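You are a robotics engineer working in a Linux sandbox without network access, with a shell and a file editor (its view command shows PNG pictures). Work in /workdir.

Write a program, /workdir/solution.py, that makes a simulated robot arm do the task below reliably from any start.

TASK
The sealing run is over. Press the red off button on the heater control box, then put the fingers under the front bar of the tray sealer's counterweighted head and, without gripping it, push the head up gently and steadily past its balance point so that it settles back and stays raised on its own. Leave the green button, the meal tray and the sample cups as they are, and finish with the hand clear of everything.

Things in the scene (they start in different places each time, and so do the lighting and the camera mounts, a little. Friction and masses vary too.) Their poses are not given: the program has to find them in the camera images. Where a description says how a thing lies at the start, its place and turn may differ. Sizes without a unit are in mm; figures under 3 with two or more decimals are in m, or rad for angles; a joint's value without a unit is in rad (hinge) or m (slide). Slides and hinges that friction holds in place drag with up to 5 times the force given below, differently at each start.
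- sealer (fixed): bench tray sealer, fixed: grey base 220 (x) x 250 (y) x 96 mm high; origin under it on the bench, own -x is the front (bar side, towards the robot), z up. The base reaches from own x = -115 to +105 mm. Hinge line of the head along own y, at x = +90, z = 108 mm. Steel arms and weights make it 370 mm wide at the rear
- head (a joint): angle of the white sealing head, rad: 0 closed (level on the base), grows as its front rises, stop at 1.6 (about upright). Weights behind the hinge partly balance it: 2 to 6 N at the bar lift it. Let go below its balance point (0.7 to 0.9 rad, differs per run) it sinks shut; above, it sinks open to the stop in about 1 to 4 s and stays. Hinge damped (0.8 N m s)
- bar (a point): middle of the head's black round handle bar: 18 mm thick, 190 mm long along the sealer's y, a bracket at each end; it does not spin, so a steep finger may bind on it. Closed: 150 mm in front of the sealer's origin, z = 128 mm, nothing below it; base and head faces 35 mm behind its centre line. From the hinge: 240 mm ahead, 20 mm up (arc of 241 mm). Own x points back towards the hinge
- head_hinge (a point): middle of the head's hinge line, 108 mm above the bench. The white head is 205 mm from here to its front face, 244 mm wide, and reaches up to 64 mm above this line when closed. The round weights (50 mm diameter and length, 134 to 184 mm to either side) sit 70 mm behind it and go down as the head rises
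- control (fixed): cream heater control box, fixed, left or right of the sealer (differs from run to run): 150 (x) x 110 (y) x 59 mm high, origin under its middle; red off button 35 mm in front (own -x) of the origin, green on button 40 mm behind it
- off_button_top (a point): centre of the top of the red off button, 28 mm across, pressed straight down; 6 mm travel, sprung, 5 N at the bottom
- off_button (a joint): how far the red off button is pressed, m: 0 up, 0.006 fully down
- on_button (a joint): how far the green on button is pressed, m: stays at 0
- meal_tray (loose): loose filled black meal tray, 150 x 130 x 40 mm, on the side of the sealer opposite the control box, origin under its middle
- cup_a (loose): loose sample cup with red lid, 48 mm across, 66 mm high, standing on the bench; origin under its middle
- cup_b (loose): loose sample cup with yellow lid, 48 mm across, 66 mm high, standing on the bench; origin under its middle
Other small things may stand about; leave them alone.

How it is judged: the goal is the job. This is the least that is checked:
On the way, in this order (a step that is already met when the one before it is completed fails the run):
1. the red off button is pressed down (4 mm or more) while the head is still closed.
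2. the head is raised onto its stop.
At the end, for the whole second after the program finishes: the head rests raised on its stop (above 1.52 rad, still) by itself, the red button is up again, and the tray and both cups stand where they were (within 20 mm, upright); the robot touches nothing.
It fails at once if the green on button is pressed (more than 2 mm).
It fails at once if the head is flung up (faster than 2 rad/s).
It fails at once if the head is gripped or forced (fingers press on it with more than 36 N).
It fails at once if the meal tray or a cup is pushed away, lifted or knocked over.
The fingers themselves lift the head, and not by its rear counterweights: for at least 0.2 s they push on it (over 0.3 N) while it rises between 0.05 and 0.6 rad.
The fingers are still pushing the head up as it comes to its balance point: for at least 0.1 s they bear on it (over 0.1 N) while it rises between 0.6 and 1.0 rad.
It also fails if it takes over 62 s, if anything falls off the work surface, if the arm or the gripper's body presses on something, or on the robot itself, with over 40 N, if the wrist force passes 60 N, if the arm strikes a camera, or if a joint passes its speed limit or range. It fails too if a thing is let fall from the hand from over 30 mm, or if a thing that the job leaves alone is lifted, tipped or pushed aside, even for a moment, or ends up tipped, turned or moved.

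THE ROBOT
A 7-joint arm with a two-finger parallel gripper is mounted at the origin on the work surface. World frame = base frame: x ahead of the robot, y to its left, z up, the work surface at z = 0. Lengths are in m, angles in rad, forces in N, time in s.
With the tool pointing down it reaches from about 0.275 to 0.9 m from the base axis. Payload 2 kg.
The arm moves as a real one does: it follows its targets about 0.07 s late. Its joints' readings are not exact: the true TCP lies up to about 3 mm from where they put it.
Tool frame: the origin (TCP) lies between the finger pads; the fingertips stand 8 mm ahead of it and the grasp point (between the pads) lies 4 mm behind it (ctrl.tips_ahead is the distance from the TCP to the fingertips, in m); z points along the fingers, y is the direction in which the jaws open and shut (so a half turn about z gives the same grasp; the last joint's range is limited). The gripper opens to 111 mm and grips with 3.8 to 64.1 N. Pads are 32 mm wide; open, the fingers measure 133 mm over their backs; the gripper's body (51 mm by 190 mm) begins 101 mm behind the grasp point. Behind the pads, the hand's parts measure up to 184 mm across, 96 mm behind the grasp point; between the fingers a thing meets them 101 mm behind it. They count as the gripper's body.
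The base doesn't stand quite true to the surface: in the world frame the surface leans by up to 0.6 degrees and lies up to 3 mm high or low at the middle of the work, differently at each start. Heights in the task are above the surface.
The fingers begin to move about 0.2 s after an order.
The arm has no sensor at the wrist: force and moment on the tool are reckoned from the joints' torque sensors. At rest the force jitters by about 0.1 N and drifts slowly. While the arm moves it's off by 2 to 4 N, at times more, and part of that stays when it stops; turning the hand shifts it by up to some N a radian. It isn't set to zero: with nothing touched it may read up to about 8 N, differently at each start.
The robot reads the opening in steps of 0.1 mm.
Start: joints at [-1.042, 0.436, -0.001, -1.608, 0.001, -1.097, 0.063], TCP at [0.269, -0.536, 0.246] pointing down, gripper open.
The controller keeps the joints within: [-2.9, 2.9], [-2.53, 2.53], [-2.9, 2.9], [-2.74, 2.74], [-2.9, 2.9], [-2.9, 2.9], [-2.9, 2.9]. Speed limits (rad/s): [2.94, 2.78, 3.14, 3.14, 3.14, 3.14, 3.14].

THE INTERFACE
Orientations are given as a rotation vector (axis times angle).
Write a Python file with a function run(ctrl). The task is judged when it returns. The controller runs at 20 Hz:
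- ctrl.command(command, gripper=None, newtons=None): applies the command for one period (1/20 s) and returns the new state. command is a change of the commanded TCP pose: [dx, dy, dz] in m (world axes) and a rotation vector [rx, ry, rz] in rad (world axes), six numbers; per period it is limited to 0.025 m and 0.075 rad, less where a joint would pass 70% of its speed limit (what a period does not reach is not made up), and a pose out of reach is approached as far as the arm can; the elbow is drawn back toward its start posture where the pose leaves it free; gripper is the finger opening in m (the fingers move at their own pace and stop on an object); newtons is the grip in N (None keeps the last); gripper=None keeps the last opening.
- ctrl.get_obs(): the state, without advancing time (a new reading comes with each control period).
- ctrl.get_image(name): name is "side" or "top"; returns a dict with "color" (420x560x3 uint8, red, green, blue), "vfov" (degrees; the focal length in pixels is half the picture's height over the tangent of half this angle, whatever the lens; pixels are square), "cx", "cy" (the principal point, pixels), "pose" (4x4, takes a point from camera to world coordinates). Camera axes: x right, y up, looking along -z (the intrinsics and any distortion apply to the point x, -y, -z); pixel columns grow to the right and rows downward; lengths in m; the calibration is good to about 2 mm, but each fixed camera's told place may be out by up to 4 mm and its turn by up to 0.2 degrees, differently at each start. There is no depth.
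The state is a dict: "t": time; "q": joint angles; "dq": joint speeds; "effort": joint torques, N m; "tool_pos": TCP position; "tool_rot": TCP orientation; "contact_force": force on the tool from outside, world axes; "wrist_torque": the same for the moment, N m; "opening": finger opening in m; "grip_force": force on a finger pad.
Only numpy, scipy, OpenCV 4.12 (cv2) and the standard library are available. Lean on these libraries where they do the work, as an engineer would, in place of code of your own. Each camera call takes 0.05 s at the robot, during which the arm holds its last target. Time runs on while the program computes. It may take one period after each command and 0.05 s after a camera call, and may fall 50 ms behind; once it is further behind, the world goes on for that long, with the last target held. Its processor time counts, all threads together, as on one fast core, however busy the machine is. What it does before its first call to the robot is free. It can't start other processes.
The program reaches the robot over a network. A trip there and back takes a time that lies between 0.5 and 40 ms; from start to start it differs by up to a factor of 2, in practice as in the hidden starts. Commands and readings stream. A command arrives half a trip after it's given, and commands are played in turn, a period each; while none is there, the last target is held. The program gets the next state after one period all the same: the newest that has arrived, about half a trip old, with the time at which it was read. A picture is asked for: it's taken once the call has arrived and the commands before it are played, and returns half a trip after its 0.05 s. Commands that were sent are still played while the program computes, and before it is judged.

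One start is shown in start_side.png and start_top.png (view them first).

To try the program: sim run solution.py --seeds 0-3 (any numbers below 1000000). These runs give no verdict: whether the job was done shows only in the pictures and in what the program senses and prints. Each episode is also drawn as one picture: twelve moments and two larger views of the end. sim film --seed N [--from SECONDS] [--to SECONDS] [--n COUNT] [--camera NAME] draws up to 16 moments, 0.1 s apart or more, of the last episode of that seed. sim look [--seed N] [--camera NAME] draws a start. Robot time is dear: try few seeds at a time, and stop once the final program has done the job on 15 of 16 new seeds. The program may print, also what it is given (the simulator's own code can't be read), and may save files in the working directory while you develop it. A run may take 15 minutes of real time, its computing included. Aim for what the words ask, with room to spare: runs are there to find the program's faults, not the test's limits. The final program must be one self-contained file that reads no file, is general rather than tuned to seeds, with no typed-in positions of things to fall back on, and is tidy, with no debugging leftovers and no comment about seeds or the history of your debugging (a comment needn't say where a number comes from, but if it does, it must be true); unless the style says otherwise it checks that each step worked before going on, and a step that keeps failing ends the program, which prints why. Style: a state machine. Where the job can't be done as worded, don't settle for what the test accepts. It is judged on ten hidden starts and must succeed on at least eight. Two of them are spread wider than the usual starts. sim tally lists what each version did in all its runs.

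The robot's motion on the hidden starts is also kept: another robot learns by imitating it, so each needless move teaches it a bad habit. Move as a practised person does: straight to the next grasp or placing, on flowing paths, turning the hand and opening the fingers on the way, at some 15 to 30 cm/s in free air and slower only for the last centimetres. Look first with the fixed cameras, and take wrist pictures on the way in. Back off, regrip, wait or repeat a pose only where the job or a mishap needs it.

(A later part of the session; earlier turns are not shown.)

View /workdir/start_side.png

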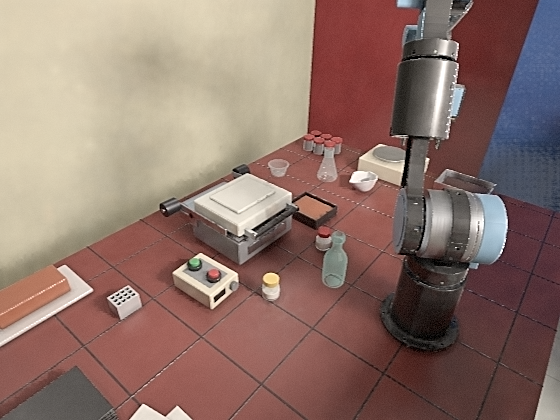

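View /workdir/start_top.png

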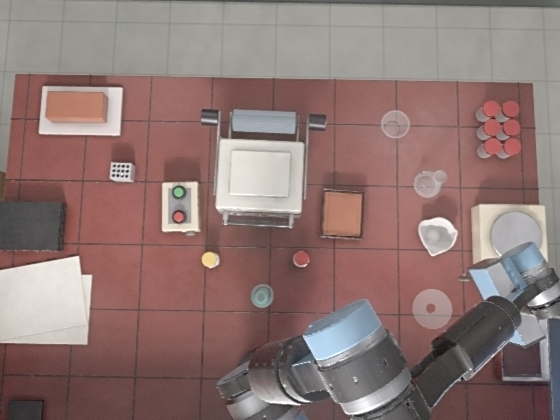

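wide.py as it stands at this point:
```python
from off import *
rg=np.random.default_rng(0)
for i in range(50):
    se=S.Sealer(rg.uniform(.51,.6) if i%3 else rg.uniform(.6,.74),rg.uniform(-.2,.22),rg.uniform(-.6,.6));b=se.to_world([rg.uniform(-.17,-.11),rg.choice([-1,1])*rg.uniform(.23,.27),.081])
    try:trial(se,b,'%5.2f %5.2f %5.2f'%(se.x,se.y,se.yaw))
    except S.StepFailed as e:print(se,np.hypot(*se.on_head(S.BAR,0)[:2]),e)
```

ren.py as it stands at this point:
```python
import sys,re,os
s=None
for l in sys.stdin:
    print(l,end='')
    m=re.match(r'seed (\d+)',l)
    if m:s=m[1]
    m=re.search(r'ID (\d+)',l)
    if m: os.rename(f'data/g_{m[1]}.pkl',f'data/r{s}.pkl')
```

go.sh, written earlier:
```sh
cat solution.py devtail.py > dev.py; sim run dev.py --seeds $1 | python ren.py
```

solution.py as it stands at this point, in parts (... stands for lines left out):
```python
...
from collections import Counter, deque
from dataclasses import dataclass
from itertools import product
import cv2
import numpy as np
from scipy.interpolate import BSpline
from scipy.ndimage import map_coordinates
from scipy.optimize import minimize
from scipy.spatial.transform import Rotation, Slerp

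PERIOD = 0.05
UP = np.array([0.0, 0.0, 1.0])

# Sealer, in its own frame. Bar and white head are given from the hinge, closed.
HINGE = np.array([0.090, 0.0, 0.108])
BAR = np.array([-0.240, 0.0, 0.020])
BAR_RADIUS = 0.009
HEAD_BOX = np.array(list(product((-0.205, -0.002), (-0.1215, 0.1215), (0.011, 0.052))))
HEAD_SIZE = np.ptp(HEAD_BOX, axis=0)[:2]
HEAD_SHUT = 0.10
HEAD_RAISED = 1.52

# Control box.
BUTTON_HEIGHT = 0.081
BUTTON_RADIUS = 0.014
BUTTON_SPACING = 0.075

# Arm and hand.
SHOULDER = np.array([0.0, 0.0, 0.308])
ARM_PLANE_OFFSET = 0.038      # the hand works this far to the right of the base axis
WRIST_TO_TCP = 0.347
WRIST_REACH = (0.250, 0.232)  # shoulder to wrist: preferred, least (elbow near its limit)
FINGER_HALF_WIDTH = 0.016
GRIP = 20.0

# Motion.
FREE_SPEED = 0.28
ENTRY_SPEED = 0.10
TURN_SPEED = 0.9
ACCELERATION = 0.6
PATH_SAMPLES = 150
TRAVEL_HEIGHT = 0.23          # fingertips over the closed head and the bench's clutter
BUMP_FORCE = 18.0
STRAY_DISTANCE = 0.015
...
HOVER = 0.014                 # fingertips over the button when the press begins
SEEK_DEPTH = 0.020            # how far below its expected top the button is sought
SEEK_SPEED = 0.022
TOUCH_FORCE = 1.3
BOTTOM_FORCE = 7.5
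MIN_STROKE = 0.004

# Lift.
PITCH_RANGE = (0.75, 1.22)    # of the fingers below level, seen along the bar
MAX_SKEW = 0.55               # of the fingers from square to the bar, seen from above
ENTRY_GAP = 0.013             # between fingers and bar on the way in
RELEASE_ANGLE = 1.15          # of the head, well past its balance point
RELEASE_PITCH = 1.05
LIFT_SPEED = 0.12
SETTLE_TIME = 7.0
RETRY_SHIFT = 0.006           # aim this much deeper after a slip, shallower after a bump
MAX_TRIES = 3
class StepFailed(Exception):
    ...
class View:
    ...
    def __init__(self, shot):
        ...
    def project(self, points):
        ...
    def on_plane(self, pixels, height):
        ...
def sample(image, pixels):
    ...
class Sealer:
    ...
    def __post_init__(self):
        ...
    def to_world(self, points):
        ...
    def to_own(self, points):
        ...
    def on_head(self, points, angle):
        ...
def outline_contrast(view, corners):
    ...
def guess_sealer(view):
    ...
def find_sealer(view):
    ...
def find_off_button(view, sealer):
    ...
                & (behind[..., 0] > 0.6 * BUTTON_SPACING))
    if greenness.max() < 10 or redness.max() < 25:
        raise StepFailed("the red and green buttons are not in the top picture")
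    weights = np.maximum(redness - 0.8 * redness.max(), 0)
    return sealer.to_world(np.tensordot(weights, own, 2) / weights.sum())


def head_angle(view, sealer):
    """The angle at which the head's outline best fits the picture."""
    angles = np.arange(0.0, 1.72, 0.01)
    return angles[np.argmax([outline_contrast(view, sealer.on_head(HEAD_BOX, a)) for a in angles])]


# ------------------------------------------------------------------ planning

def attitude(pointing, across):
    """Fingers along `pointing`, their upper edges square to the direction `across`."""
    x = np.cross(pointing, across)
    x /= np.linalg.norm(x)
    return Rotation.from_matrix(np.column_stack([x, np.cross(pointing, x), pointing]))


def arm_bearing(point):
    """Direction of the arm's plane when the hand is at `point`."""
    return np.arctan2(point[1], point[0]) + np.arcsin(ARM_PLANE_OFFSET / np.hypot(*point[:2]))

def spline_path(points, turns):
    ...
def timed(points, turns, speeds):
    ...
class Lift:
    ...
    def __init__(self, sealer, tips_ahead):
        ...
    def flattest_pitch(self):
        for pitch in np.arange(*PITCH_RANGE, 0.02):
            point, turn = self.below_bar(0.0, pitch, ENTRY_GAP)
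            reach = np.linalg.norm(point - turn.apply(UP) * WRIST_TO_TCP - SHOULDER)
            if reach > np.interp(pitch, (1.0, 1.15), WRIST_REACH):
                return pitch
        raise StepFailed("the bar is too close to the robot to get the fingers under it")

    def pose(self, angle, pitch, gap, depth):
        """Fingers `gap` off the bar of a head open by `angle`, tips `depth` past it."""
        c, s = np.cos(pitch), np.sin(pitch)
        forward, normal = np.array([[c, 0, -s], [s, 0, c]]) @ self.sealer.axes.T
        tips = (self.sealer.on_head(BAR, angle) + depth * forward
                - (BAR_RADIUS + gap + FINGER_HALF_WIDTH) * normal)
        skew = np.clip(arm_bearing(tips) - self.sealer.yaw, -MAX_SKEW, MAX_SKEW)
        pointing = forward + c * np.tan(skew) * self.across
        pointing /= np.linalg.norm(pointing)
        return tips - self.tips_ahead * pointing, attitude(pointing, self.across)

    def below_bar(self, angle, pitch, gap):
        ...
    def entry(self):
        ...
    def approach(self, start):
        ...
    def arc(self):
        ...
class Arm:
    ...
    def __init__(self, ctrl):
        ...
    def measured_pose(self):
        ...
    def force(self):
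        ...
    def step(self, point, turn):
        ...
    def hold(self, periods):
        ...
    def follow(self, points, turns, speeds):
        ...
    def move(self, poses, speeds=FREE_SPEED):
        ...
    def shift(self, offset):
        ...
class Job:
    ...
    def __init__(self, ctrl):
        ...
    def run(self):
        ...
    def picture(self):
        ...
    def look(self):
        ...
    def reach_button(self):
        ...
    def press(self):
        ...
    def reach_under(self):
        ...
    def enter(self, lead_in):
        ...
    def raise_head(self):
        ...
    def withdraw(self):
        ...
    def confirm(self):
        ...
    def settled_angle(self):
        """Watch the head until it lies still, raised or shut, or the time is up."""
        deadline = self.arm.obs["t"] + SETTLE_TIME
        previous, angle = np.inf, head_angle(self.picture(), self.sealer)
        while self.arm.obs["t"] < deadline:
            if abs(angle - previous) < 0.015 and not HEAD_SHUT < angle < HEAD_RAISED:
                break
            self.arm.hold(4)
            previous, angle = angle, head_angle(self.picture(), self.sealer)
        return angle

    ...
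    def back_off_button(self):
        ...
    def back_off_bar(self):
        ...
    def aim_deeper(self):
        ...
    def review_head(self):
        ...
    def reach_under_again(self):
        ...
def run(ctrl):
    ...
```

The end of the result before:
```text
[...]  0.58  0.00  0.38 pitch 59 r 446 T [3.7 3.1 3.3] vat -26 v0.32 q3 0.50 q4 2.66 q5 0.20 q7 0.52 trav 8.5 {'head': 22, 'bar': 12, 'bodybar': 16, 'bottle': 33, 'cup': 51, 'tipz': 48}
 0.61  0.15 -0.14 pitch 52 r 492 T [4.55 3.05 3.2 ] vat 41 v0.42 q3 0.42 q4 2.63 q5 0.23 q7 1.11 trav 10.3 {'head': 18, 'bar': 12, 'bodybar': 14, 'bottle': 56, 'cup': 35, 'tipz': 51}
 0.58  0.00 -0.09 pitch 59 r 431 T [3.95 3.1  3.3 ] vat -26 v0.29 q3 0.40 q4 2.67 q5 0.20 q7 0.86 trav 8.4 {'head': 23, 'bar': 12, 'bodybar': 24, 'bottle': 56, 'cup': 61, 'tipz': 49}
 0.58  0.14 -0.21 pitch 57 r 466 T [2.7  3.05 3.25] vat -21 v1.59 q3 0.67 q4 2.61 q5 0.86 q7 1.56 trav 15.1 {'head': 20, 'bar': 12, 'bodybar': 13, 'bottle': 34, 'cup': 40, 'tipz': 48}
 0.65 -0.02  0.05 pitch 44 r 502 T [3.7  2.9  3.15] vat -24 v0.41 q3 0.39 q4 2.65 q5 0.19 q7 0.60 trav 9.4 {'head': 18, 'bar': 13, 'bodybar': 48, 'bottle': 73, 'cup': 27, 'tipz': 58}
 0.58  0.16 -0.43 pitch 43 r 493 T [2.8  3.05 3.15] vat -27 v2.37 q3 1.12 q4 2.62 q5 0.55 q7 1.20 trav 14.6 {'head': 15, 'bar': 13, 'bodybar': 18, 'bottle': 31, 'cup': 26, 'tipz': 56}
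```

```bash
cd /workdir; python - <<'E'
s=open('solution.py').read()
def rep(a,b):
    global s
    assert a in s,a
    s=s.replace(a,b)
rep('''        skew = np.clip(arm_bearing(tips) - self.sealer.yaw, -MAX_SKEW, MAX_SKEW)
        pointing = forward + c * np.tan(skew) * self.across
''','''        room = min((FREE_FINGER - depth) / BAR_HALF_LENGTH, MAX_SKEW)
        skew = np.clip(c * np.tan(arm_bearing(tips) - self.sealer.yaw), -room, room)
        pointing = forward + skew * self.across
''')
rep("MAX_SKEW = 0.55               # of the fingers from square to the bar, seen from above","MAX_SKEW = 0.7                # tangent of the fingers' angle from square to the bar")
rep("GRIP = 20.0","FREE_FINGER = 0.091           # length that may pass the bar with the hand's body clear of it\nGRIP = 20.0")
rep("BAR_RADIUS = 0.009","BAR_RADIUS = 0.009\nBAR_HALF_LENGTH = 0.104       # with its brackets")
rep('''            point, turn = self.below_bar(0.0, pitch, ENTRY_GAP)
            reach = np.linalg.norm(point - turn.apply(UP) * WRIST_TO_TCP - SHOULDER)
''','''            poses = [self.below_bar(0.0, pitch, gap) for gap in (0.0, ENTRY_GAP)]
            reach = min(np.linalg.norm(point - turn.apply(UP) * WRIST_TO_TCP - SHOULDER)
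                        for point, turn in poses)
''')
open('solution.py','w').write(s)
E
export OMP_NUM_THREADS=1; python wide.py > w.txt & python off.py GRIP=20| cut -c1-170; wait; cat w.txt
```

```text
0 pitch 54 r 463 T [2.35 3.   3.2 ] vat -20 v0.37 q3 0.20 q4 2.65 q5 0.14 q7 0.43 trav 9.0 {'head': 20, 'bar': 12, 'bodybar': 24, 'bottle': 68, 'cup': 48, 'tipz': 51}
1 pitch 43 r 525 T [2.45 2.95 3.15] vat -23 v0.41 q3 0.28 q4 2.63 q5 0.19 q7 0.48 trav 8.9 {'head': 17, 'bar': 13, 'bodybar': 37, 'bottle': 61, 'cup': 49, 'tipz': 58}
2 pitch 43 r 529 T [2.45 2.95 3.2 ] vat -24 v0.49 q3 0.27 q4 2.68 q5 0.20 q7 0.62 trav 9.5 {'head': 15, 'bar': 13, 'bodybar': 17, 'bottle': 38, 'cup': 25, 'tipz': 56}
3 pitch 51 r 470 T [2.55 3.   3.2 ] vat -23 v0.34 q3 0.29 q4 2.67 q5 0.18 q7 0.48 trav 8.8 {'head': 20, 'bar': 13, 'bodybar': 35, 'bottle': 64, 'cup': 54, 'tipz': 54}
4 pitch 53 r 468 T [2.3 3.  3.2] vat -21 v0.37 q3 0.19 q4 2.66 q5 0.11 q7 0.45 trav 9.1 {'head': 20, 'bar': 12, 'bodybar': 22, 'bottle': 68, 'cup': 50, 'tipz': 52}
5 pitch 54 r 453 T [4.05 3.   3.2 ] vat -25 v0.31 q3 0.54 q4 2.66 q5 0.24 q7 0.73 trav 8.1 {'head': 21, 'bar': 12, 'bodybar': 38, 'bottle': 66, 'cup': 35, 'tipz': 53}
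6 pitch 59 r 448 T [4.15 3.1  3.3 ] vat -18 v0.30 q3 0.39 q4 2.66 q5 0.20 q7 1.00 trav 8.5 {'head': 22, 'bar': 12, 'bodybar': 14, 'bottle': 52, 'cup': 48, 'tipz': 47}
7 pitch 60 r 430 T [2.1 3.1 3.3] vat 31 v0.49 q3 0.20 q4 2.66 q5 0.23 q7 0.61 trav 9.7 {'head': 23, 'bar': 12, 'bodybar': 17, 'bottle': 59, 'cup': 54, 'tipz': 47}
8 pitch 50 r 483 T [3.8  3.   3.15] vat -21 v0.34 q3 0.30 q4 2.66 q5 0.16 q7 0.86 trav 9.0 {'head': 18, 'bar': 13, 'bodybar': 24, 'bottle': 78, 'cup': 47, 'tipz': 54}
9 pitch 53 r 467 T [3.55 3.   3.2 ] vat -25 v0.34 q3 0.41 q4 2.66 q5 0.18 q7 0.48 trav 8.3 {'head': 20, 'bar': 12, 'bodybar': 27, 'bottle': 53, 'cup': 54, 'tipz': 52}
10 pitch 45 r 507 T [2.25 2.95 3.15] vat -24 v0.39 q3 0.18 q4 2.67 q5 0.11 q7 0.36 trav 8.5 {'head': 17, 'bar': 13, 'bodybar': 26, 'bottle': 72, 'cup': 41, 'tipz': 56}
11 pitch 44 r 507 T [3.95 2.95 3.15] vat -23 v0.42 q3 0.33 q4 2.65 q5 0.18 q7 0.85 trav 9.6 {'head': 17, 'bar': 13, 'bodybar': 31, 'bottle': 72, 'cup': 38, 'tipz': 57}
12 pitch 51 r 478 T [2.8 3.  3.2] vat -23 v0.40 q3 0.27 q4 2.65 q5 0.15 q7 0.34 trav 9.0 {'head': 19, 'bar': 13, 'bodybar': 28, 'bottle': 71, 'cup': 53, 'tipz': 53}
13 pitch 54 r 456 T [2.75 3.   3.2 ] vat -20 v0.34 q3 0.30 q4 2.65 q5 0.18 q7 0.44 trav 9.0 {'head': 19, 'bar': 12, 'bodybar': 34, 'bottle': 66, 'cup': 60, 'tipz': 52}
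14 pitch 43 r 533 T [4.05 2.95 3.15] vat -23 v0.43 q3 0.34 q4 2.60 q5 0.19 q7 0.79 trav 9.3 {'head': 17, 'bar': 13, 'bodybar': 34, 'bottle': 70, 'cup': 46, 'tipz': 57}
15 pitch 60 r 448 T [3.95 3.05 3.4 ] vat -18 v0.31 q3 0.31 q4 2.68 q5 0.16 q7 1.07 trav 8.9 {'head': 21, 'bar': 12, 'bodybar': 11, 'bottle': 47, 'cup': 44, 'tipz': 46}
16 pitch 43 r 519 T [2.05 2.9  3.15] vat -23 v0.40 q3 0.17 q4 2.65 q5 0.14 q7 0.23 trav 8.5 {'head': 17, 'bar': 13, 'bodybar': 34, 'bottle': 74, 'cup': 34, 'tipz': 57}
17 pitch 43 r 537 T [3.9  2.95 3.15] vat -24 v0.41 q3 0.44 q4 2.58 q5 0.21 q7 0.45 trav 9.4 {'head': 17, 'bar': 13, 'bodybar': 35, 'bottle': 64, 'cup': 38, 'tipz': 57}
18 pitch 62 r 450 T [4.4  3.15 3.65] vat -19 v0.33 q3 0.40 q4 2.69 q5 0.36 q7 1.21 trav 10.8 {'head': 24, 'bar': 12, 'bodybar': 10, 'bottle': 46, 'cup': 47, 'tipz': 44}
19 pitch 52 r 481 T [4.4 3.  3.2] vat -25 v0.33 q3 0.46 q4 2.66 q5 0.23 q7 1.04 trav 9.1 {'head': 19, 'bar': 12, 'bodybar': 17, 'bottle': 58, 'cup': 41, 'tipz': 52}
9.051122342161296
 0.69 -0.09 -0.55 pitch 43 r 561 T [2.15 3.   3.2 ] vat -24 v0.43 q3 0.21 q4 2.60 q5 0.16 q7 0.56 trav 8.6 {'head': 15, 'bar': 13, 'bodybar': 17, 'bottle': 63, 'cup': 21, 'tipz': 56}
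 0.56  0.11  0.05 pitch 60 r 426 T [4.25 3.15 3.3 ] vat -18 v0.28 q3 0.48 q4 2.67 q5 0.23 q7 0.93 trav 8.3 {'head': 23, 'bar': 12, 'bodybar': 21, 'bottle': 48, 'cup': 59, 'tipz': 48}
 0.51  0.16 -0.56 pitch 59 r 452 T [4.6  3.3  3.55] vat 76 v0.59 q3 1.45 q4 2.64 q5 0.70 q7 1.45 trav 14.8 {'head': 22, 'bar': 12, 'bodybar': 11, 'bottle': 87, 'cup': 42, 'tipz': 47}
 0.68 -0.07 -0.09 pitch 43 r 530 T [2.2  2.9  3.15] vat -24 v0.41 q3 0.21 q4 2.61 q5 0.13 q7 0.29 trav 8.3 {'head': 18, 'bar': 13, 'bodybar': 48, 'bottle': 74, 'cup': 22, 'tipz': 58}
 0.57  0.07  0.14 pitch 59 r 425 T [2.4 3.1 3.3] vat 31 v0.64 q3 0.25 q4 2.66 q5 0.25 q7 0.40 trav 9.9 {'head': 23, 'bar': 12, 'bodybar': 32, 'bottle': 52, 'cup': 42, 'tipz': 49}
 0.57  0.07  0.23 pitch 59 r 427 T [3.9 3.  3.3] vat -27 v0.30 q3 0.52 q4 2.67 q5 0.22 q7 0.72 trav 7.7 {'head': 19, 'bar': 12, 'bodybar': 33, 'bottle': 52, 'cup': 43, 'tipz': 50}
 0.70  0.02 -0.23 pitch 43 r 558 T [4.25 3.   3.15] vat -23 v0.44 q3 0.32 q4 2.55 q5 0.19 q7 0.89 trav 9.4 {'head': 16, 'bar': 13, 'bodybar': 26, 'bottle': 70, 'cup': 37, 'tipz': 57}
 0.54  0.04 -0.21 pitch 65 r 402 T [4.05 3.1  3.4 ] vat -20 v0.30 q3 0.42 q4 2.70 q5 0.20 q7 1.06 trav 8.8 {'head': 22, 'bar': 12, 'bodybar': 10, 'bottle': 22, 'cup': 50, 'tipz': 42}
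 0.55  0.17 -0.33 pitch 62 r 460 T [2.75 3.2  3.7 ] vat 49 v3.20 q3 1.41 q4 2.64 q5 2.59 q7 2.90 trav 21.3 {'head': 24, 'bar': 12, 'bodybar': 10, 'bottle': 12, 'cup': 47, 'tipz': 44}
 0.71 -0.10  0.45 pitch 43 r 598 T [2.6  2.95 3.25] vat -23 v0.52 q3 0.37 q4 2.51 q5 0.27 q7 0.79 trav 10.1 {'head': 15, 'bar': 13, 'bodybar': 17, 'bottle': 84, 'cup': 24, 'tipz': 56}
 0.52 -0.01  0.36 pitch 66 r 388 T [3.55 3.1  3.45] vat -29 v0.31 q3 0.56 q4 2.71 q5 0.20 q7 0.59 trav 9.2 {'head': 26, 'bar': 12, 'bodybar': 10, 'bottle': -6, 'cup': 34, 'tipz': 41}
 0.53 -0.16  0.10 pitch 62 r 418 T [2.1  3.1  3.35] vat 30 v0.48 q3 0.23 q4 2.68 q5 0.15 q7 0.77 trav 9.2 {'head': 24, 'bar': 12, 'bodybar': 12, 'bottle': 59, 'cup': 38, 'tipz': 45}
 0.63  0.20 -0.16 pitch 44 r 528 T [4.7  3.   3.25] vat -23 v0.53 q3 0.42 q4 2.65 q5 0.23 q7 1.16 trav 11.1 {'head': 15, 'bar': 13, 'bodybar': 17, 'bottle': 36, 'cup': 26, 'tipz': 55}
 0.55  0.20 -0.00 pitch 60 r 447 T [4.55 3.1  3.3 ] vat -19 v0.30 q3 0.53 q4 2.66 q5 0.26 q7 1.14 trav 8.5 {'head': 22, 'bar': 12, 'bodybar': 11, 'bottle': 42, 'cup': 44, 'tipz': 46}
 0.60  0.20 -0.05 pitch 51 r 495 T [2.85 3.05 3.2 ] vat -24 v0.56 q3 0.27 q4 2.66 q5 0.13 q7 0.58 trav 9.4 {'head': 18, 'bar': 12, 'bodybar': 15, 'bottle': 57, 'cup': 34, 'tipz': 52}
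 0.71 -0.03  0.28 pitch 43 r 570 T [2.65 3.   3.15] vat -23 v0.42 q3 0.33 q4 2.53 q5 0.23 q7 0.56 trav 9.1 {'head': 16, 'bar': 13, 'bodybar': 29, 'bottle': 63, 'cup': 41, 'tipz': 57}
 0.52  0.11  0.51 pitch 65 r 391 T [3.95 3.2  3.4 ] vat -28 v0.32 q3 0.64 q4 2.71 q5 0.25 q7 0.62 trav 9.0 {'head': 25, 'bar': 12, 'bodybar': 14, 'bottle': 21, 'cup': 58, 'tipz': 43}
 0.60  0.20 -0.42 pitch 43 r 531 T [2.95 3.1  3.25] vat -24 v0.52 q3 0.28 q4 2.63 q5 0.76 q7 1.25 trav 12.9 {'head': 15, 'bar': 13, 'bodybar': 17, 'bottle': 44, 'cup': 25, 'tipz': 56}
 0.72  0.00 -0.32 pitch 43 r 575 T [2.5  2.95 3.15] vat -24 v0.42 q3 0.19 q4 2.54 q5 0.11 q7 0.43 trav 8.2 {'head': 15, 'bar': 13, 'bodybar': 22, 'bottle': 74, 'cup': 32, 'tipz': 56}
 0.56 -0.01  0.52 pitch 61 r 437 T [3.45 3.05 3.45] vat -18 v0.30 q3 0.52 q4 2.70 q5 0.18 q7 0.77 trav 9.8 {'head': 23, 'bar': 12, 'bodybar': 10, 'bottle': 9, 'cup': 23, 'tipz': 45}
 0.57 -0.19  0.26 pitch 57 r 478 T [2.25 3.   3.4 ] vat -25 v0.34 q3 0.29 q4 2.66 q5 0.20 q7 0.88 trav 9.8 {'head': 20, 'bar': 12, 'bodybar': 12, 'bottle': 108, 'cup': 21, 'tipz': 48}
 0.73 -0.17  0.41 pitch 43 r 636 T [3.05 2.95 3.25] vat -24 v0.46 q3 0.33 q4 2.42 q5 0.27 q7 0.60 trav 9.0 {'head': 15, 'bar': 13, 'bodybar': 17, 'bottle': 131, 'cup': 24, 'tipz': 56}
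 0.55  0.21  0.07 pitch 59 r 444 T [2.75 3.1  3.3 ] vat 34 v0.89 q3 0.29 q4 2.65 q5 0.35 q7 0.82 trav 11.2 {'head': 22, 'bar': 12, 'bodybar': 14, 'bottle': 45, 'cup': 35, 'tipz': 47}
 0.53 -0.15 -0.25 pitch 62 r 401 T [1.9  3.1  3.35] vat 28 v0.50 q3 0.19 q4 2.68 q5 0.20 q7 0.43 trav 9.2 {'head': 25, 'bar': 12, 'bodybar': 28, 'bottle': 48, 'cup': 54, 'tipz': 47}
 0.71  0.04 -0.25 pitch 43 r 573 T [2.5  2.95 3.15] vat -24 v0.40 q3 0.20 q4 2.54 q5 0.11 q7 0.40 trav 8.2 {'head': 15, 'bar': 13, 'bodybar': 23, 'bottle': 73, 'cup': 34, 'tipz': 56}
 0.60 -0.04  0.06 pitch 56 r 450 T [3.7  3.05 3.25] vat -25 v0.34 q3 0.42 q4 2.66 q5 0.19 q7 0.65 trav 8.1 {'head': 22, 'bar': 12, 'bodybar': 34, 'bottle': 58, 'cup': 55, 'tipz': 52}
 0.52 -0.03  0.49 pitch 66 r 403 T [3.35 3.1  3.6 ] vat -15 v0.33 q3 0.54 q4 2.72 q5 0.18 q7 0.87 trav 11.1 {'head': 26, 'bar': 12, 'bodybar': 9, 'bottle': -17, 'cup': 23, 'tipz': 41}
 0.72 -0.20 -0.16 pitch 43 r 593 T [3.45 2.95 3.15] vat -24 v0.37 q3 0.28 q4 2.45 q5 0.16 q7 0.51 trav 8.1 {'head': 18, 'bar': 13, 'bodybar': 46, 'bottle': 111, 'cup': 25, 'tipz': 58}
 0.53  0.10  0.53 pitch 64 r 406 T [2.65 3.05 3.4 ] vat 29 v0.67 q3 0.32 q4 2.68 q5 0.21 q7 0.70 trav 9.8 {'head': 25, 'bar': 12, 'bodybar': 13, 'bottle': 24, 'cup': 28, 'tipz': 44}
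 0.54 -0.02 -0.01 pitch 64 r 395 T [3.8  3.15 3.4 ] vat -27 v0.30 q3 0.44 q4 2.69 q5 0.20 q7 0.80 trav 8.7 {'head': 25, 'bar': 12, 'bodybar': 26, 'bottle': 33, 'cup': 70, 'tipz': 45}
 0.64 -0.09  0.44 pitch 44 r 529 T [2.6  3.   3.25] vat -23 v0.52 q3 0.35 q4 2.67 q5 0.25 q7 0.80 trav 10.5 {'head': 15, 'bar': 13, 'bodybar': 17, 'bottle': 62, 'cup': 26, 'tipz': 55}
 0.60 -0.07 -0.38 pitch 57 r 460 T [3.85 3.1  3.25] vat -18 v0.30 q3 0.29 q4 2.66 q5 0.16 q7 0.94 trav 8.7 {'head': 21, 'bar': 12, 'bodybar': 17, 'bottle': 73, 'cup': 47, 'tipz': 49}
 0.57  0.20  0.51 pitch 54 r 458 T [4.2 3.  3.2] vat -17 v0.31 q3 0.60 q4 2.66 q5 0.26 q7 0.64 trav 8.2 {'head': 20, 'bar': 12, 'bodybar': 32, 'bottle': 72, 'cup': 63, 'tipz': 52}
 0.62  0.08  0.26 pitch 50 r 477 T [3.95 2.95 3.15] vat -21 v0.31 q3 0.50 q4 2.66 q5 0.22 q7 0.66 trav 8.8 {'head': 20, 'bar': 13, 'bodybar': 40, 'bottle': 70, 'cup': 30, 'tipz': 55}
 0.59  0.04  0.09 pitch 57 r 443 T [3.9  3.   3.25] vat -26 v0.31 q3 0.48 q4 2.66 q5 0.22 q7 0.79 trav 7.8 {'head': 22, 'bar': 12, 'bodybar': 36, 'bottle': 62, 'cup': 31, 'tipz': 51}
 0.52  0.21  0.09 pitch 62 r 419 T [4.55 3.1  3.35] vat -19 v0.30 q3 0.65 q4 2.69 q5 0.29 q7 1.22 trav 8.4 {'head': 24, 'bar': 12, 'bodybar': 11, 'bottle': 33, 'cup': 21, 'tipz': 44}
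 0.74  0.05 -0.22 pitch 43 r 596 T [2.65 2.9  3.15] vat -24 v0.41 q3 0.22 q4 2.48 q5 0.12 q7 0.37 trav 7.8 {'head': 16, 'bar': 13, 'bodybar': 25, 'bottle': 90, 'cup': 31, 'tipz': 56}
 0.56  0.05  0.55 pitch 61 r 435 T [3.6  3.05 3.35] vat -19 v0.30 q3 0.57 q4 2.68 q5 0.21 q7 0.62 trav 8.7 {'head': 23, 'bar': 12, 'bodybar': 10, 'bottle': 20, 'cup': 25, 'tipz': 45}
 0.58 -0.13 -0.13 pitch 57 r 441 T [3.4  2.95 3.25] vat -26 v0.31 q3 0.36 q4 2.67 q5 0.16 q7 0.67 trav 7.8 {'head': 22, 'bar': 12, 'bodybar': 37, 'bottle': 62, 'cup': 24, 'tipz': 51}
 0.66  0.17 -0.03 pitch 43 r 534 T [4.55 3.   3.15] vat -23 v0.47 q3 0.39 q4 2.61 q5 0.23 q7 0.94 trav 10.1 {'head': 16, 'bar': 13, 'bodybar': 24, 'bottle': 48, 'cup': 35, 'tipz': 56}
 0.59 -0.15 -0.51 pitch 54 r 467 T [1.95 3.   3.2 ] vat -25 v0.34 q3 0.12 q4 2.66 q5 0.10 q7 0.52 trav 8.9 {'head': 20, 'bar': 12, 'bodybar': 18, 'bottle': 86, 'cup': 24, 'tipz': 51}
 0.55 -0.13  0.21 pitch 60 r 439 T [3.25 3.1  3.3 ] vat -27 v0.32 q3 0.42 q4 2.68 q5 0.16 q7 0.66 trav 8.9 {'head': 22, 'bar': 12, 'bodybar': 12, 'bottle': 31, 'cup': 39, 'tipz': 46}
 0.66  0.01  0.35 pitch 43 r 525 T [2.6  2.9  3.15] vat -24 v0.45 q3 0.32 q4 2.65 q5 0.21 q7 0.58 trav 9.2 {'head': 16, 'bar': 13, 'bodybar': 28, 'bottle': 50, 'cup': 26, 'tipz': 57}
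 0.58  0.01  0.59 pitch 59 r 464 T [3.5  3.1  3.45] vat -18 v0.31 q3 0.51 q4 2.67 q5 0.19 q7 0.75 trav 9.8 {'head': 22, 'bar': 12, 'bodybar': 11, 'bottle': 28, 'cup': 31, 'tipz': 47}
 0.58  0.00  0.38 pitch 59 r 446 T [3.7 3.1 3.3] vat -26 v0.32 q3 0.50 q4 2.66 q5 0.20 q7 0.52 trav 8.5 {'head': 22, 'bar': 12, 'bodybar': 16, 'bottle': 33, 'cup': 51, 'tipz': 48}
 0.61  0.15 -0.14 pitch 52 r 492 T [4.55 3.05 3.2 ] vat -24 v0.35 q3 0.42 q4 2.65 q5 0.23 q7 1.11 trav 9.5 {'head': 18, 'bar': 12, 'bodybar': 14, 'bottle': 56, 'cup': 35, 'tipz': 51}
 0.58  0.00 -0.09 pitch 59 r 431 T [3.95 3.1  3.3 ] vat -26 v0.29 q3 0.40 q4 2.67 q5 0.20 q7 0.86 trav 8.4 {'head': 23, 'bar': 12, 'bodybar': 24, 'bottle': 56, 'cup': 61, 'tipz': 49}
 0.58  0.14 -0.21 pitch 58 r 466 T [2.7  3.05 3.4 ] vat 41 v0.76 q3 0.24 q4 2.66 q5 0.25 q7 0.92 trav 11.1 {'head': 20, 'bar': 12, 'bodybar': 12, 'bottle': 37, 'cup': 41, 'tipz': 48}
 0.65 -0.02  0.05 pitch 44 r 502 T [3.7  2.9  3.15] vat -24 v0.41 q3 0.39 q4 2.65 q5 0.19 q7 0.60 trav 9.4 {'head': 18, 'bar': 13, 'bodybar': 48, 'bottle': 73, 'cup': 27, 'tipz': 58}
 0.58  0.16 -0.43 pitch 54 r 493 T [2.8  3.2  3.45] vat -29 v2.33 q3 0.60 q4 2.71 q5 0.79 q7 1.16 trav 14.6 {'head': 19, 'bar': 12, 'bodybar': 13, 'bottle': 32, 'cup': 37, 'tipz': 50}
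```

```bash
cd /workdir; cat > summ.py <<'E'
import pickle,sys,numpy as np,solution as S
np.set_printoptions(precision=2,suppress=True,linewidth=170)
from scipy.spatial.transform import Rotation as R
for s in sys.argv[1:]:
    log,ims=pickle.load(open(f'data/r{s}.pkl','rb'));v=S.View(ims[0][2]);se=S.find_sealer(v);L=S.Lift(se,.008)
    g=lambda st,k:np.array([l[k] for l in log if l['st']==st])
    z=g('press','tool_pos')[:,2]*1000-8;f=g('press','contact_force')[:,2];f=f-np.median(f[:5])
    print(s,'sealer',np.array([se.x,se.y,se.yaw]),'pitch %.0f'%np.degrees(L.pitch),'press n',len(z),'z/f',' '.join('%.1f/%.1f'%a for a in zip(z,f) if a[1]>.7))
    F=g('raise_head','contact_force');F=F-F[:3].mean(0);P=g('raise_head','tool_pos');k=np.argmax(F[:,2]<-2)
    print('   lift rise to contact %.1f (nom %.1f)'%((P[k,2]-P[:,2].min())*1000,13/np.cos(L.pitch)),'|F|',np.linalg.norm(F,axis=1)[::4].round(1))
    Q=np.array([l['q'] for l in log]);print('   qmax',np.abs(Q).max(0),'entry dF %.1f'%np.ptp(g('reach_under','contact_force')[-20:],axis=0).max())
    o=[]
    for t,n,i in ims[1:]:
        v=S.View(i);A=np.arange(0,1.72,.01);c=np.array([S.outline_contrast(v,se.on_head(S.HEAD_BOX,a)) for a in A]);k=c.argmax();o.append('%.1f:%.2f(%.0f/%.0f)'%(t,A[k],c[k],c[abs(A-A[k])>.08].max()))
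    print('  ',*o)
E
for s in 1 7 17 18; do sh go.sh $s; done; python summ.py 1 7 17 18
```

```text
seed 1: ran (26.02 s, 0.16 s of it while the program computed)
  peaks (forces smoothed over 0.04 s; joint_speed as a share of its limit): {'wrist_N': 10.37, 'joint_speed': 0.4}
  printed:
    Step confirm failed: the head came to rest at 1.46 rad.
    Step review_head failed: the head stays half open, at 1.46 rad.
    Giving up.
    ID 181776131
seed 1 drawn, picture: /workdir/pics/film_23_1.png
1 run
seed 7: ran (12.35 s)
  peaks (forces smoothed over 0.04 s; joint_speed as a share of its limit): {'wrist_N': 13.47, 'joint_speed': 0.3}
  printed:
    The off button was pressed and the head rests on its stop.
    ID 175666040
seed 7 drawn, picture: /workdir/pics/film_24_7.png
1 run
seed 17: ran (13.4 s)
  peaks (forces smoothed over 0.04 s; joint_speed as a share of its limit): {'wrist_N': 12.47, 'joint_speed': 0.39}
  printed:
    The off button was pressed and the head rests on its stop.
    ID 182814851
seed 17 drawn, picture: /workdir/pics/film_25_17.png
1 run
seed 18: ran (14.93 s)
  peaks (forces smoothed over 0.04 s; joint_speed as a share of its limit): {'wrist_N': 12.78, 'joint_speed': 0.5}
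  printed:
    The off button was pressed and the head rests on its stop.
    ID 179518198
seed 18 drawn, picture: /workdir/pics/film_26_18.png
1 run
1 sealer [ 0.67 -0.03  0.17] pitch 43 press n 29 z/f 87.5/0.7 86.2/0.8 80.6/0.8 79.6/2.5 78.6/3.2 77.6/3.9 76.9/3.9 76.5/4.2 76.2/4.2 75.9/4.4 75.7/4.3 75.4/4.3 75.1/4.2 74.9/4.6 74.6/5.0 74.4/5.2 74.3/9.9
   lift rise to contact 21.5 (nom 17.8) |F| [0.5 0.4 6.2 4.4 4.6 5.  4.4 4.6 3.6 3.6 4.1 3.8 3.  2.2 1.8 0.8]
   qmax [1.04 0.67 0.26 2.64 0.2  1.1  0.54] entry dF 3.4
   10.5:1.45(56/41) 10.7:1.46(42/33) 11.0:1.46(42/34) 11.3:1.46(42/33) 11.6:1.46(42/34) 11.9:1.46(42/34) 12.2:1.46(42/34) 12.4:1.46(42/33) 12.7:1.46(42/33) 13.0:1.46(42/34) 13.3:1.46(42/34) 13.6:1.46(42/33) 13.9:1.46(42/34) 14.1:1.46(42/34) 14.4:1.46(42/33) 14.7:1.46(42/34) 15.0:1.46(42/33) 15.3:1.46(43/34) 15.6:1.46(42/34) 15.8:1.46(42/33) 16.1:1.46(42/34) 16.4:1.46(42/34) 16.7:1.46(42/33) 17.0:1.46(42/34) 17.3:1.46(42/34) 17.5:1.46(42/34) 17.6:1.46(43/34) 17.9:1.46(42/34) 18.2:1.46(42/33) 18.5:1.46(42/33) 18.7:1.46(42/33) 19.0:1.46(42/33) 19.3:1.46(42/34) 19.6:1.46(42/34) 19.9:1.46(42/33) 20.1:1.46(43/34) 20.4:1.46(42/34) 20.7:1.46(42/34) 21.0:1.46(42/34) 21.2:1.46(42/34) 21.5:1.46(42/34) 21.8:1.46(42/34) 22.1:1.46(42/33) 22.4:1.46(42/34) 22.6:1.46(42/34) 22.9:1.46(42/34) 23.2:1.46(42/34) 23.5:1.46(42/34) 23.8:1.46(42/33) 24.0:1.46(42/34) 24.3:1.46(42/34) 24.6:1.46(42/34)
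7 sealer [ 0.57 -0.06 -0.31] pitch 60 press n 31 z/f 83.5/0.9 82.4/1.2 81.3/1.1 80.3/0.9 79.2/3.2 78.1/3.4 77.2/3.5 76.4/3.6 76.0/4.0 75.8/4.4 75.7/4.4 75.5/4.6 75.3/4.5 75.1/4.7 74.8/5.0 74.6/5.1 74.4/5.2 74.2/5.2 74.0/11.4
   lift rise to contact 28.8 (nom 26.1) |F| [0.4 0.5 1.2 4.7 5.5 5.8 5.5 5.6 5.1 7.4 4.8 4.  4.2 3.7 3.6 3.7 1. ]
   qmax [1.04 0.46 0.12 2.67 0.09 1.1  0.43] entry dF 2.0
   10.5:1.53(50/28) 10.7:1.58(55/29) 11.0:1.58(55/29)
17 sealer [0.68 0.07 0.34] pitch 43 press n 28 z/f 89.8/0.9 88.4/1.0 85.8/0.8 84.6/0.9 83.5/3.0 82.5/3.3 81.5/3.7 80.9/3.9 80.5/4.1 80.3/4.3 80.1/4.3 79.9/4.3 79.7/4.4 79.4/4.6 79.2/4.7 79.0/4.8 78.7/5.1 78.5/5.0 78.3/6.5 78.2/11.2
   lift rise to contact 23.1 (nom 17.8) |F| [0.4 0.7 1.7 4.3 5.  6.3 5.5 4.6 5.1 5.1 4.3 3.  2.9 2.3 2.1 2.4]
   qmax [1.04 0.64 0.38 2.59 0.18 1.1  0.41] entry dF 2.6
   11.8:1.59(43/41) 12.1:1.59(43/40)
18 sealer [ 0.56  0.14 -0.3 ] pitch 62 press n 29 z/f 83.5/1.6 82.5/2.5 81.6/2.6 81.0/3.2 80.6/3.4 80.4/3.6 80.2/3.7 80.0/3.8 79.7/3.9 79.5/4.1 79.2/4.2 79.0/4.3 78.8/4.4 78.5/4.4 78.3/4.5 78.1/4.6 78.0/7.7
   lift rise to contact 27.6 (nom 28.1) |F| [0.5 0.9 1.6 1.4 0.8 5.2 5.7 5.7 5.4 5.7 5.1 4.2 9.1 4.  4.3 2.7 2.9 3.  1.7]
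   qmax [1.04 0.66 0.36 2.68 0.33 1.1  1.21] entry dF 2.2
   13.1:1.19(27/22) 13.3:1.59(42/25) 13.6:1.59(42/25)
```

```bash
cd /workdir; cat > ends.py <<'E'
import pickle,sys,numpy as np,cv2,solution as S
o=[]
for s in sys.argv[1:]:
    log,ims=pickle.load(open(f'data/r{s}.pkl','rb'));v=S.View(ims[0][2]);se=S.find_sealer(v);v=S.View(ims[-1][2])
    c=v.project(se.to_world([.09,0,.2])).astype(int);im=cv2.resize(v.color[c[1]-65:c[1]+55,c[0]-80:c[0]+80,::-1],None,fx=5,fy=5,interpolation=cv2.INTER_CUBIC)
    for p in v.project(se.on_head(np.vstack([S.HEAD_BOX,S.BAR+[0,.08,0],S.BAR,S.BAR-[0,.08,0]]),1.6)):cv2.circle(im,tuple(((p-c+[80,65]+.5)*5).astype(int).tolist()),3,(0,255,0),-1)
    o.append(im)
cv2.imwrite('pics/z.png',np.vstack([np.hstack(o[i:i+2]) for i in range(0,len(o),2)]))
E
python ends.py 1 7 17 18
```

View /workdir/pics/z.png

View /workdir/pics/film_26_18.png

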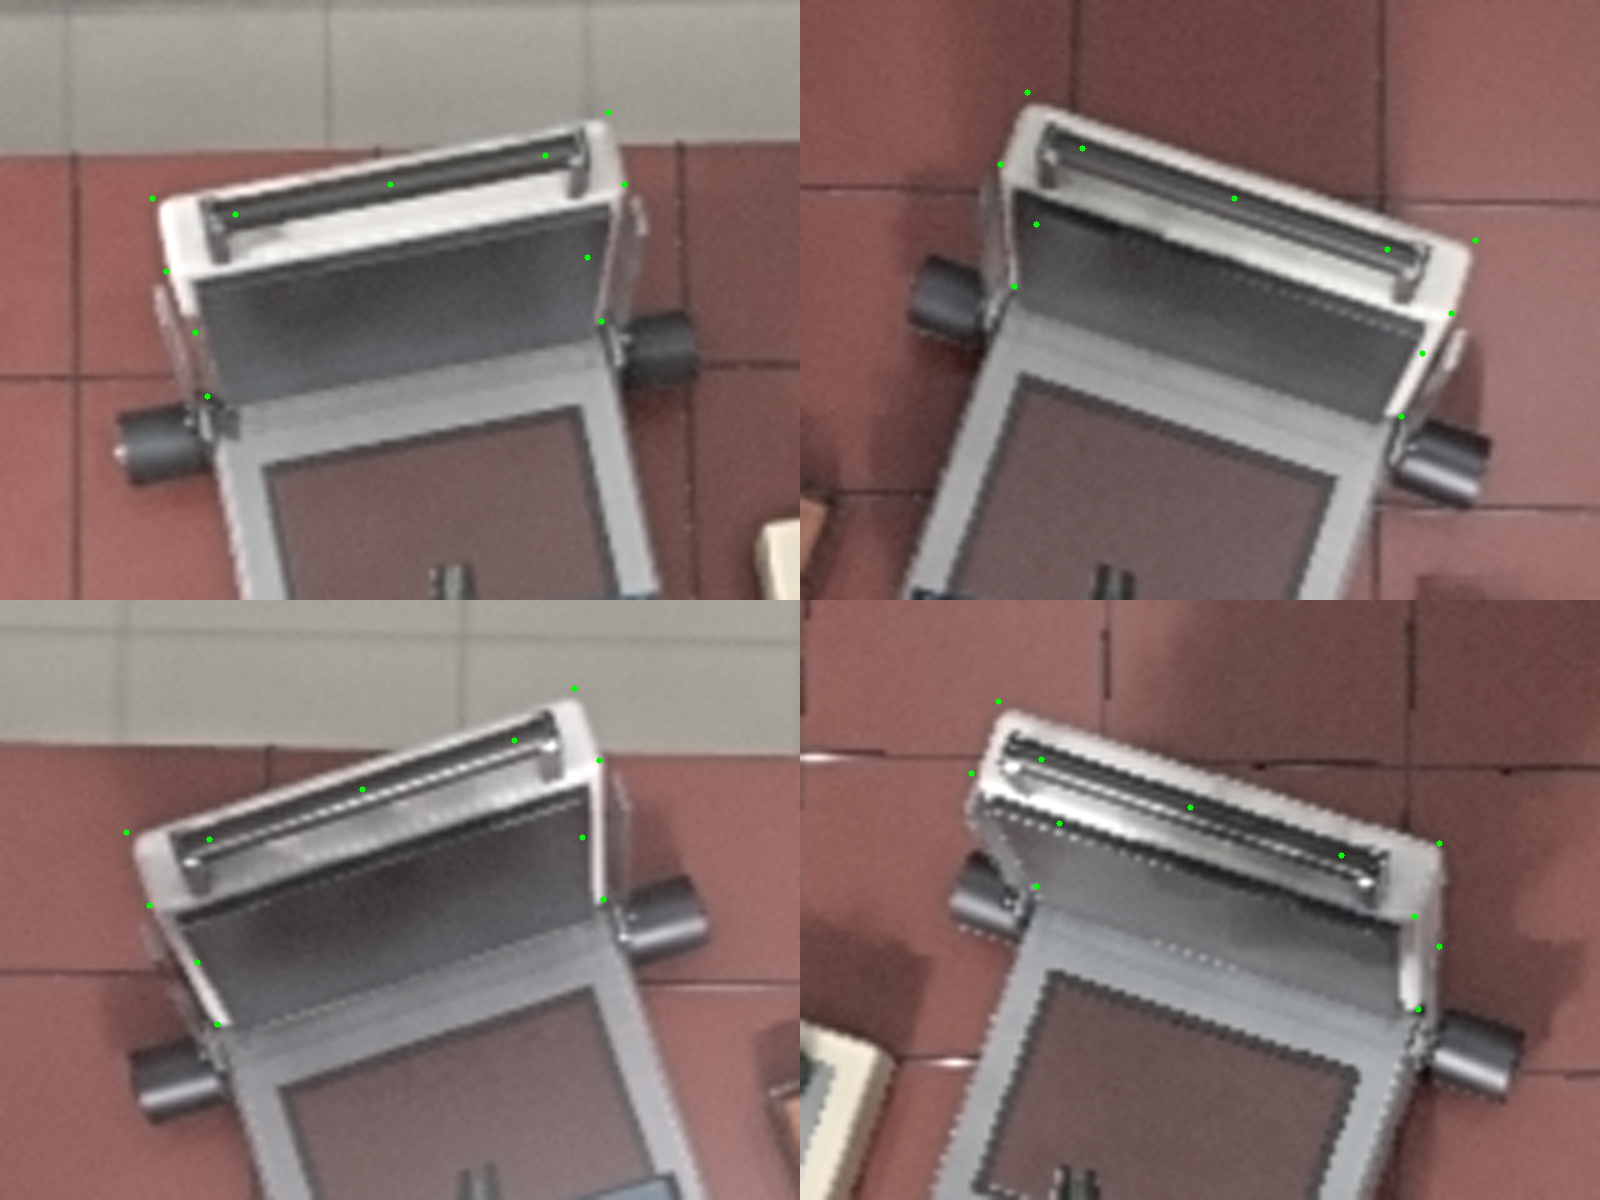

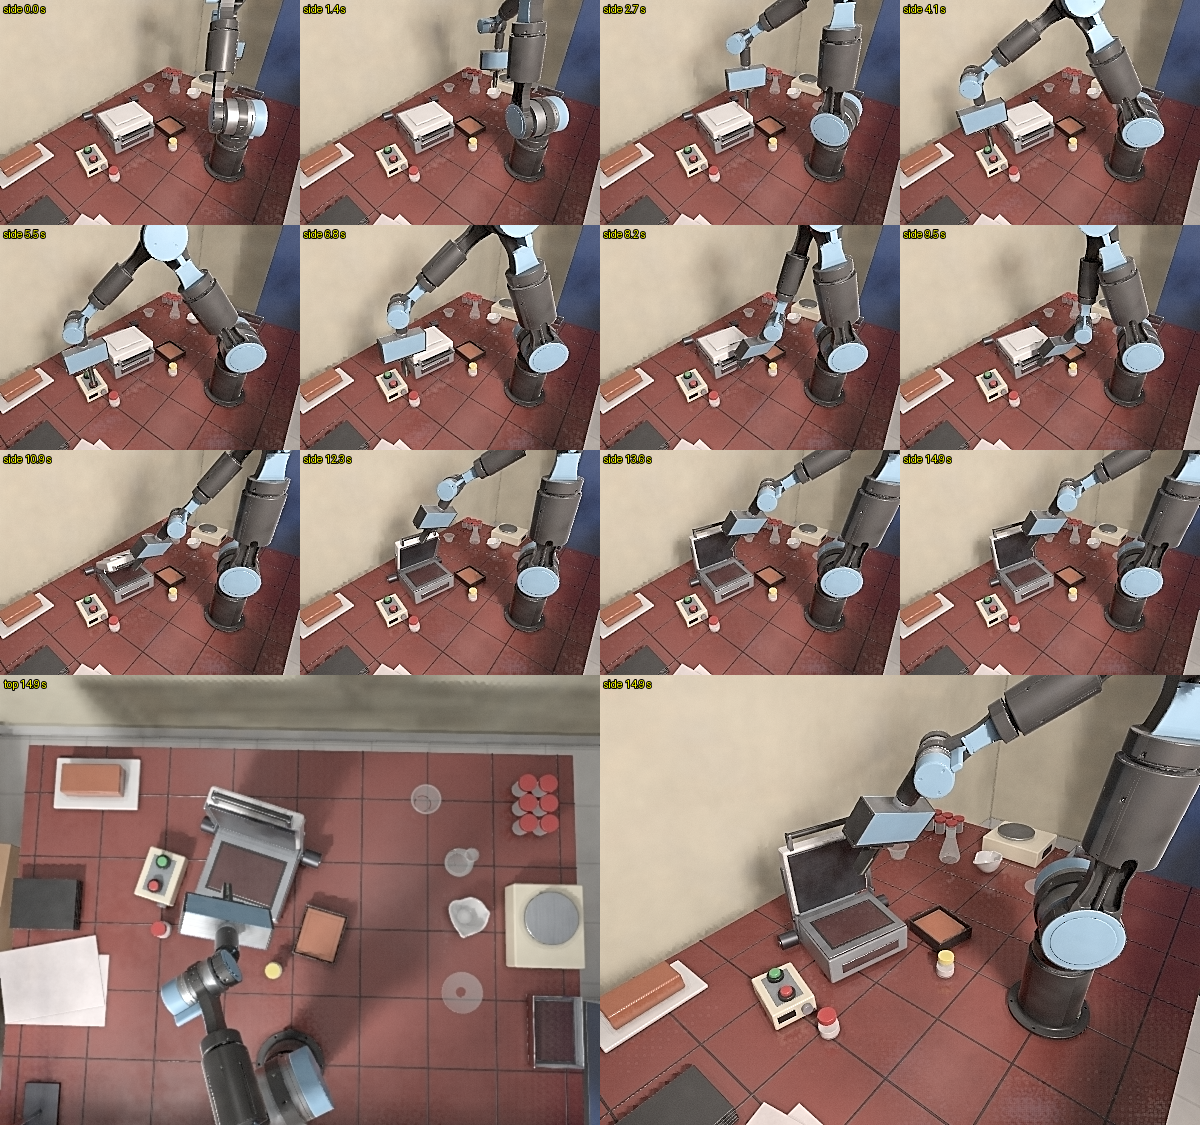

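```bash
cd /workdir; python - <<'E'
s=open('solution.py').read()
i=s.index("def head_angle");j=s.index("# ------------------------------------------------------------------ planning")
s=s[:i]+'''def head_angle(view, sealer):
    """The angle that best fits the head's outline, its white face and its dark bar."""
    bar = BAR + np.array(list(product([0.0], np.linspace(-0.07, 0.07, 9), (-0.005, 0.0, 0.005))))
    face_ends = np.array(list(product([HEAD_BOX[0, 0]], (-0.112, 0.112), np.linspace(0.016, 0.046, 5))))

    def fit(angle):
        light, dark = (sample(view.white, view.project(sealer.on_head(points, angle))).mean()
                       for points in (face_ends, bar))
        return outline_contrast(view, sealer.on_head(HEAD_BOX, angle)) + 0.5 * (light - dark)

    return max(np.arange(0.0, 1.72, 0.01), key=fit)


'''+s[j:]
s=s.replace("BUTTON_HEIGHT = 0.081","BUTTON_HEIGHT = 0.082")
open('solution.py','w').write(s)
s=open('summ.py').read()
i=s.index("        v=S.View(i)");j=s.index("    print('  ',*o)")
s=s[:i]+"        v=S.View(i);sc=[];S.max=lambda A,key:(sc.extend(map(key,A)),A)[1];A=S.head_angle(v,se);del S.max;c=np.array(sc);k=c.argmax();o.append('%.1f:%.2f(%.0f/%.0f)'%(t,A[k],c[k],c[abs(A-A[k])>.1].max()))\n"+s[j:]
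s=s.replace("ims[1:]:","ims[:9]:")
open('summ.py','w').write(s)
E
python summ.py 0 1 7 17 18 | grep '(.*/'; python - <<'E'
import pickle,time,solution as S
for s in range(20):
    v=S.View(pickle.load(open(f'/workdir/data/s{s}.pkl','rb'))['top']);se=S.find_sealer(v);t=time.time();print(round(S.head_angle(v,se),2),round(time.time()-t,3),end=' | ')
E
```

```text
   0.1:0.03(147/112) 10.2:1.57(113/79) 10.5:1.59(115/82) 10.8:1.59(115/82) 11.1:1.59(115/83) 11.3:1.59(115/83) 11.6:1.59(115/83) 11.9:1.59(115/83) 12.2:1.59(115/83)
   0.1:0.08(143/118) 10.5:1.45(124/70) 10.7:1.59(96/76) 11.0:1.59(96/76) 11.3:1.59(96/76) 11.6:1.59(96/77) 11.9:1.59(96/77) 12.2:1.59(96/77) 12.4:1.59(96/77)
   0.1:0.02(144/105) 10.5:1.54(105/72) 10.7:1.58(107/79) 11.0:1.58(108/79)
   0.1:0.04(135/94) 11.8:1.59(94/71) 12.1:1.59(93/71)
   0.1:0.07(156/101) 13.1:1.51(73/37) 13.3:1.59(90/54) 13.6:1.59(90/54)
0.03 0.124 | 0.08 0.126 | 0.02 0.126 | 0.03 0.114 | 0.03 0.118 | 0.04 0.121 | 0.04 0.115 | 0.02 0.112 | 0.02 0.117 | 0.03 0.127 | 0.03 0.111 | 0.04 0.12 | 0.04 0.121 | 0.04 0.113 | 0.03 0.115 | 0.05 0.111 | 0.03 0.127 | 0.04 0.119 | 0.07 0.124 | 0.04 0.11 |
```

```bash
cd /workdir; sed -i 's/product(\[HEAD_BOX\[0, 0\]\], (-0.112/product([-0.200], (-0.112/; s/HEAD_SHUT = 0.10/HEAD_SHUT = 0.15/; s/self.arm.hold(4)/self.arm.hold(3)/' solution.py
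for f in "-0.026 3" "0.021 4"; do set -- $f; cat solution.py devtail.py > fault.py; cat >> fault.py <<E
_L=Lift.__init__
def _i(s,se,t):
    x,y,_=se.to_world([$1,0,0]);_L(s,Sealer(x,y,se.yaw),t)
Lift.__init__=_i
E
sim run fault.py --seeds $2 | python ren.py; done; python summ.py 3 4
```

```text
seed 3: ran (33.25 s, 0.41 s of it while the program computed)
  peaks (forces smoothed over 0.04 s; joint_speed as a share of its limit): {'wrist_N': 9.86, 'joint_speed': 0.39}
  printed:
    Step confirm failed: the head came to rest at 0.01 rad.
    Step confirm failed: the head came to rest at 0.25 rad.
    Step review_head failed: the head stays half open, at 0.25 rad.
    Giving up.
    ID 180790098
seed 3 drawn, picture: /workdir/pics/film_27_3.png
1 run
seed 4: ran (11.76 s, 0.07 s of it while the program computed)
  peaks (forces smoothed over 0.04 s; joint_speed as a share of its limit): {'wrist_N': 13.31, 'joint_speed': 0.34}
  printed:
    The off button was pressed and the head rests on its stop.
    ID 181081553
seed 4 drawn, picture: /workdir/pics/film_28_4.png
1 run
3 sealer [0.61 0.06 0.27] pitch 51 press n 33 z/f 77.9/2.1 76.9/2.3 75.9/2.8 75.3/3.0 74.9/3.3 74.7/3.7 74.5/3.7 74.3/3.8 74.1/3.9 73.9/4.0 73.6/4.2 73.4/4.6 73.2/4.8 73.0/4.9 72.8/7.8
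   lift rise to contact 53.5 (nom 20.7) |F| [0.4 1.  0.8 1.4 1.2 1.5 0.9 1.2 1.4 0.5 0.5 0.7 0.3 0.8 1.  0.5 1.4 1.6 1.  0.6 1.1 1.1 6.7 1.4 1.1 0.9 1.6 1.8 1.3 1.2 1.2 1.1 0.4]
   qmax [1.04 0.6  0.26 2.68 0.22 1.1  0.57] entry dF 2.6
   0.1:0.00(169/127) 11.0:0.00(96/96) 11.2:0.01(99/98) 11.3:0.01(99/98) 11.5:0.01(101/98) 17.6:0.26(89/68) 17.8:0.26(89/71) 18.0:0.25(89/70) 18.2:0.25(88/70)
4 sealer [ 0.61 -0.   -0.21] pitch 53 press n 27 z/f 83.9/2.0 82.9/2.4 81.9/3.2 81.3/3.5 80.9/3.8 80.6/3.8 80.4/4.4 80.2/4.4 79.9/4.5 79.6/4.7 79.4/4.8 79.1/5.1 78.9/5.0 78.7/6.7 78.6/12.1
   lift rise to contact 3.6 (nom 21.7) |F| [0.2 4.7 3.2 3.5 3.8 4.1 4.8 4.9 4.5 3.6 4.  2.8 2.1 2.3 1.3 2.1]
   qmax [1.04 0.56 0.16 2.67 0.16 1.1  0.32] entry dF 6.6
   0.1:0.00(154/119) 10.2:1.59(106/70) 10.4:1.59(105/69)
```

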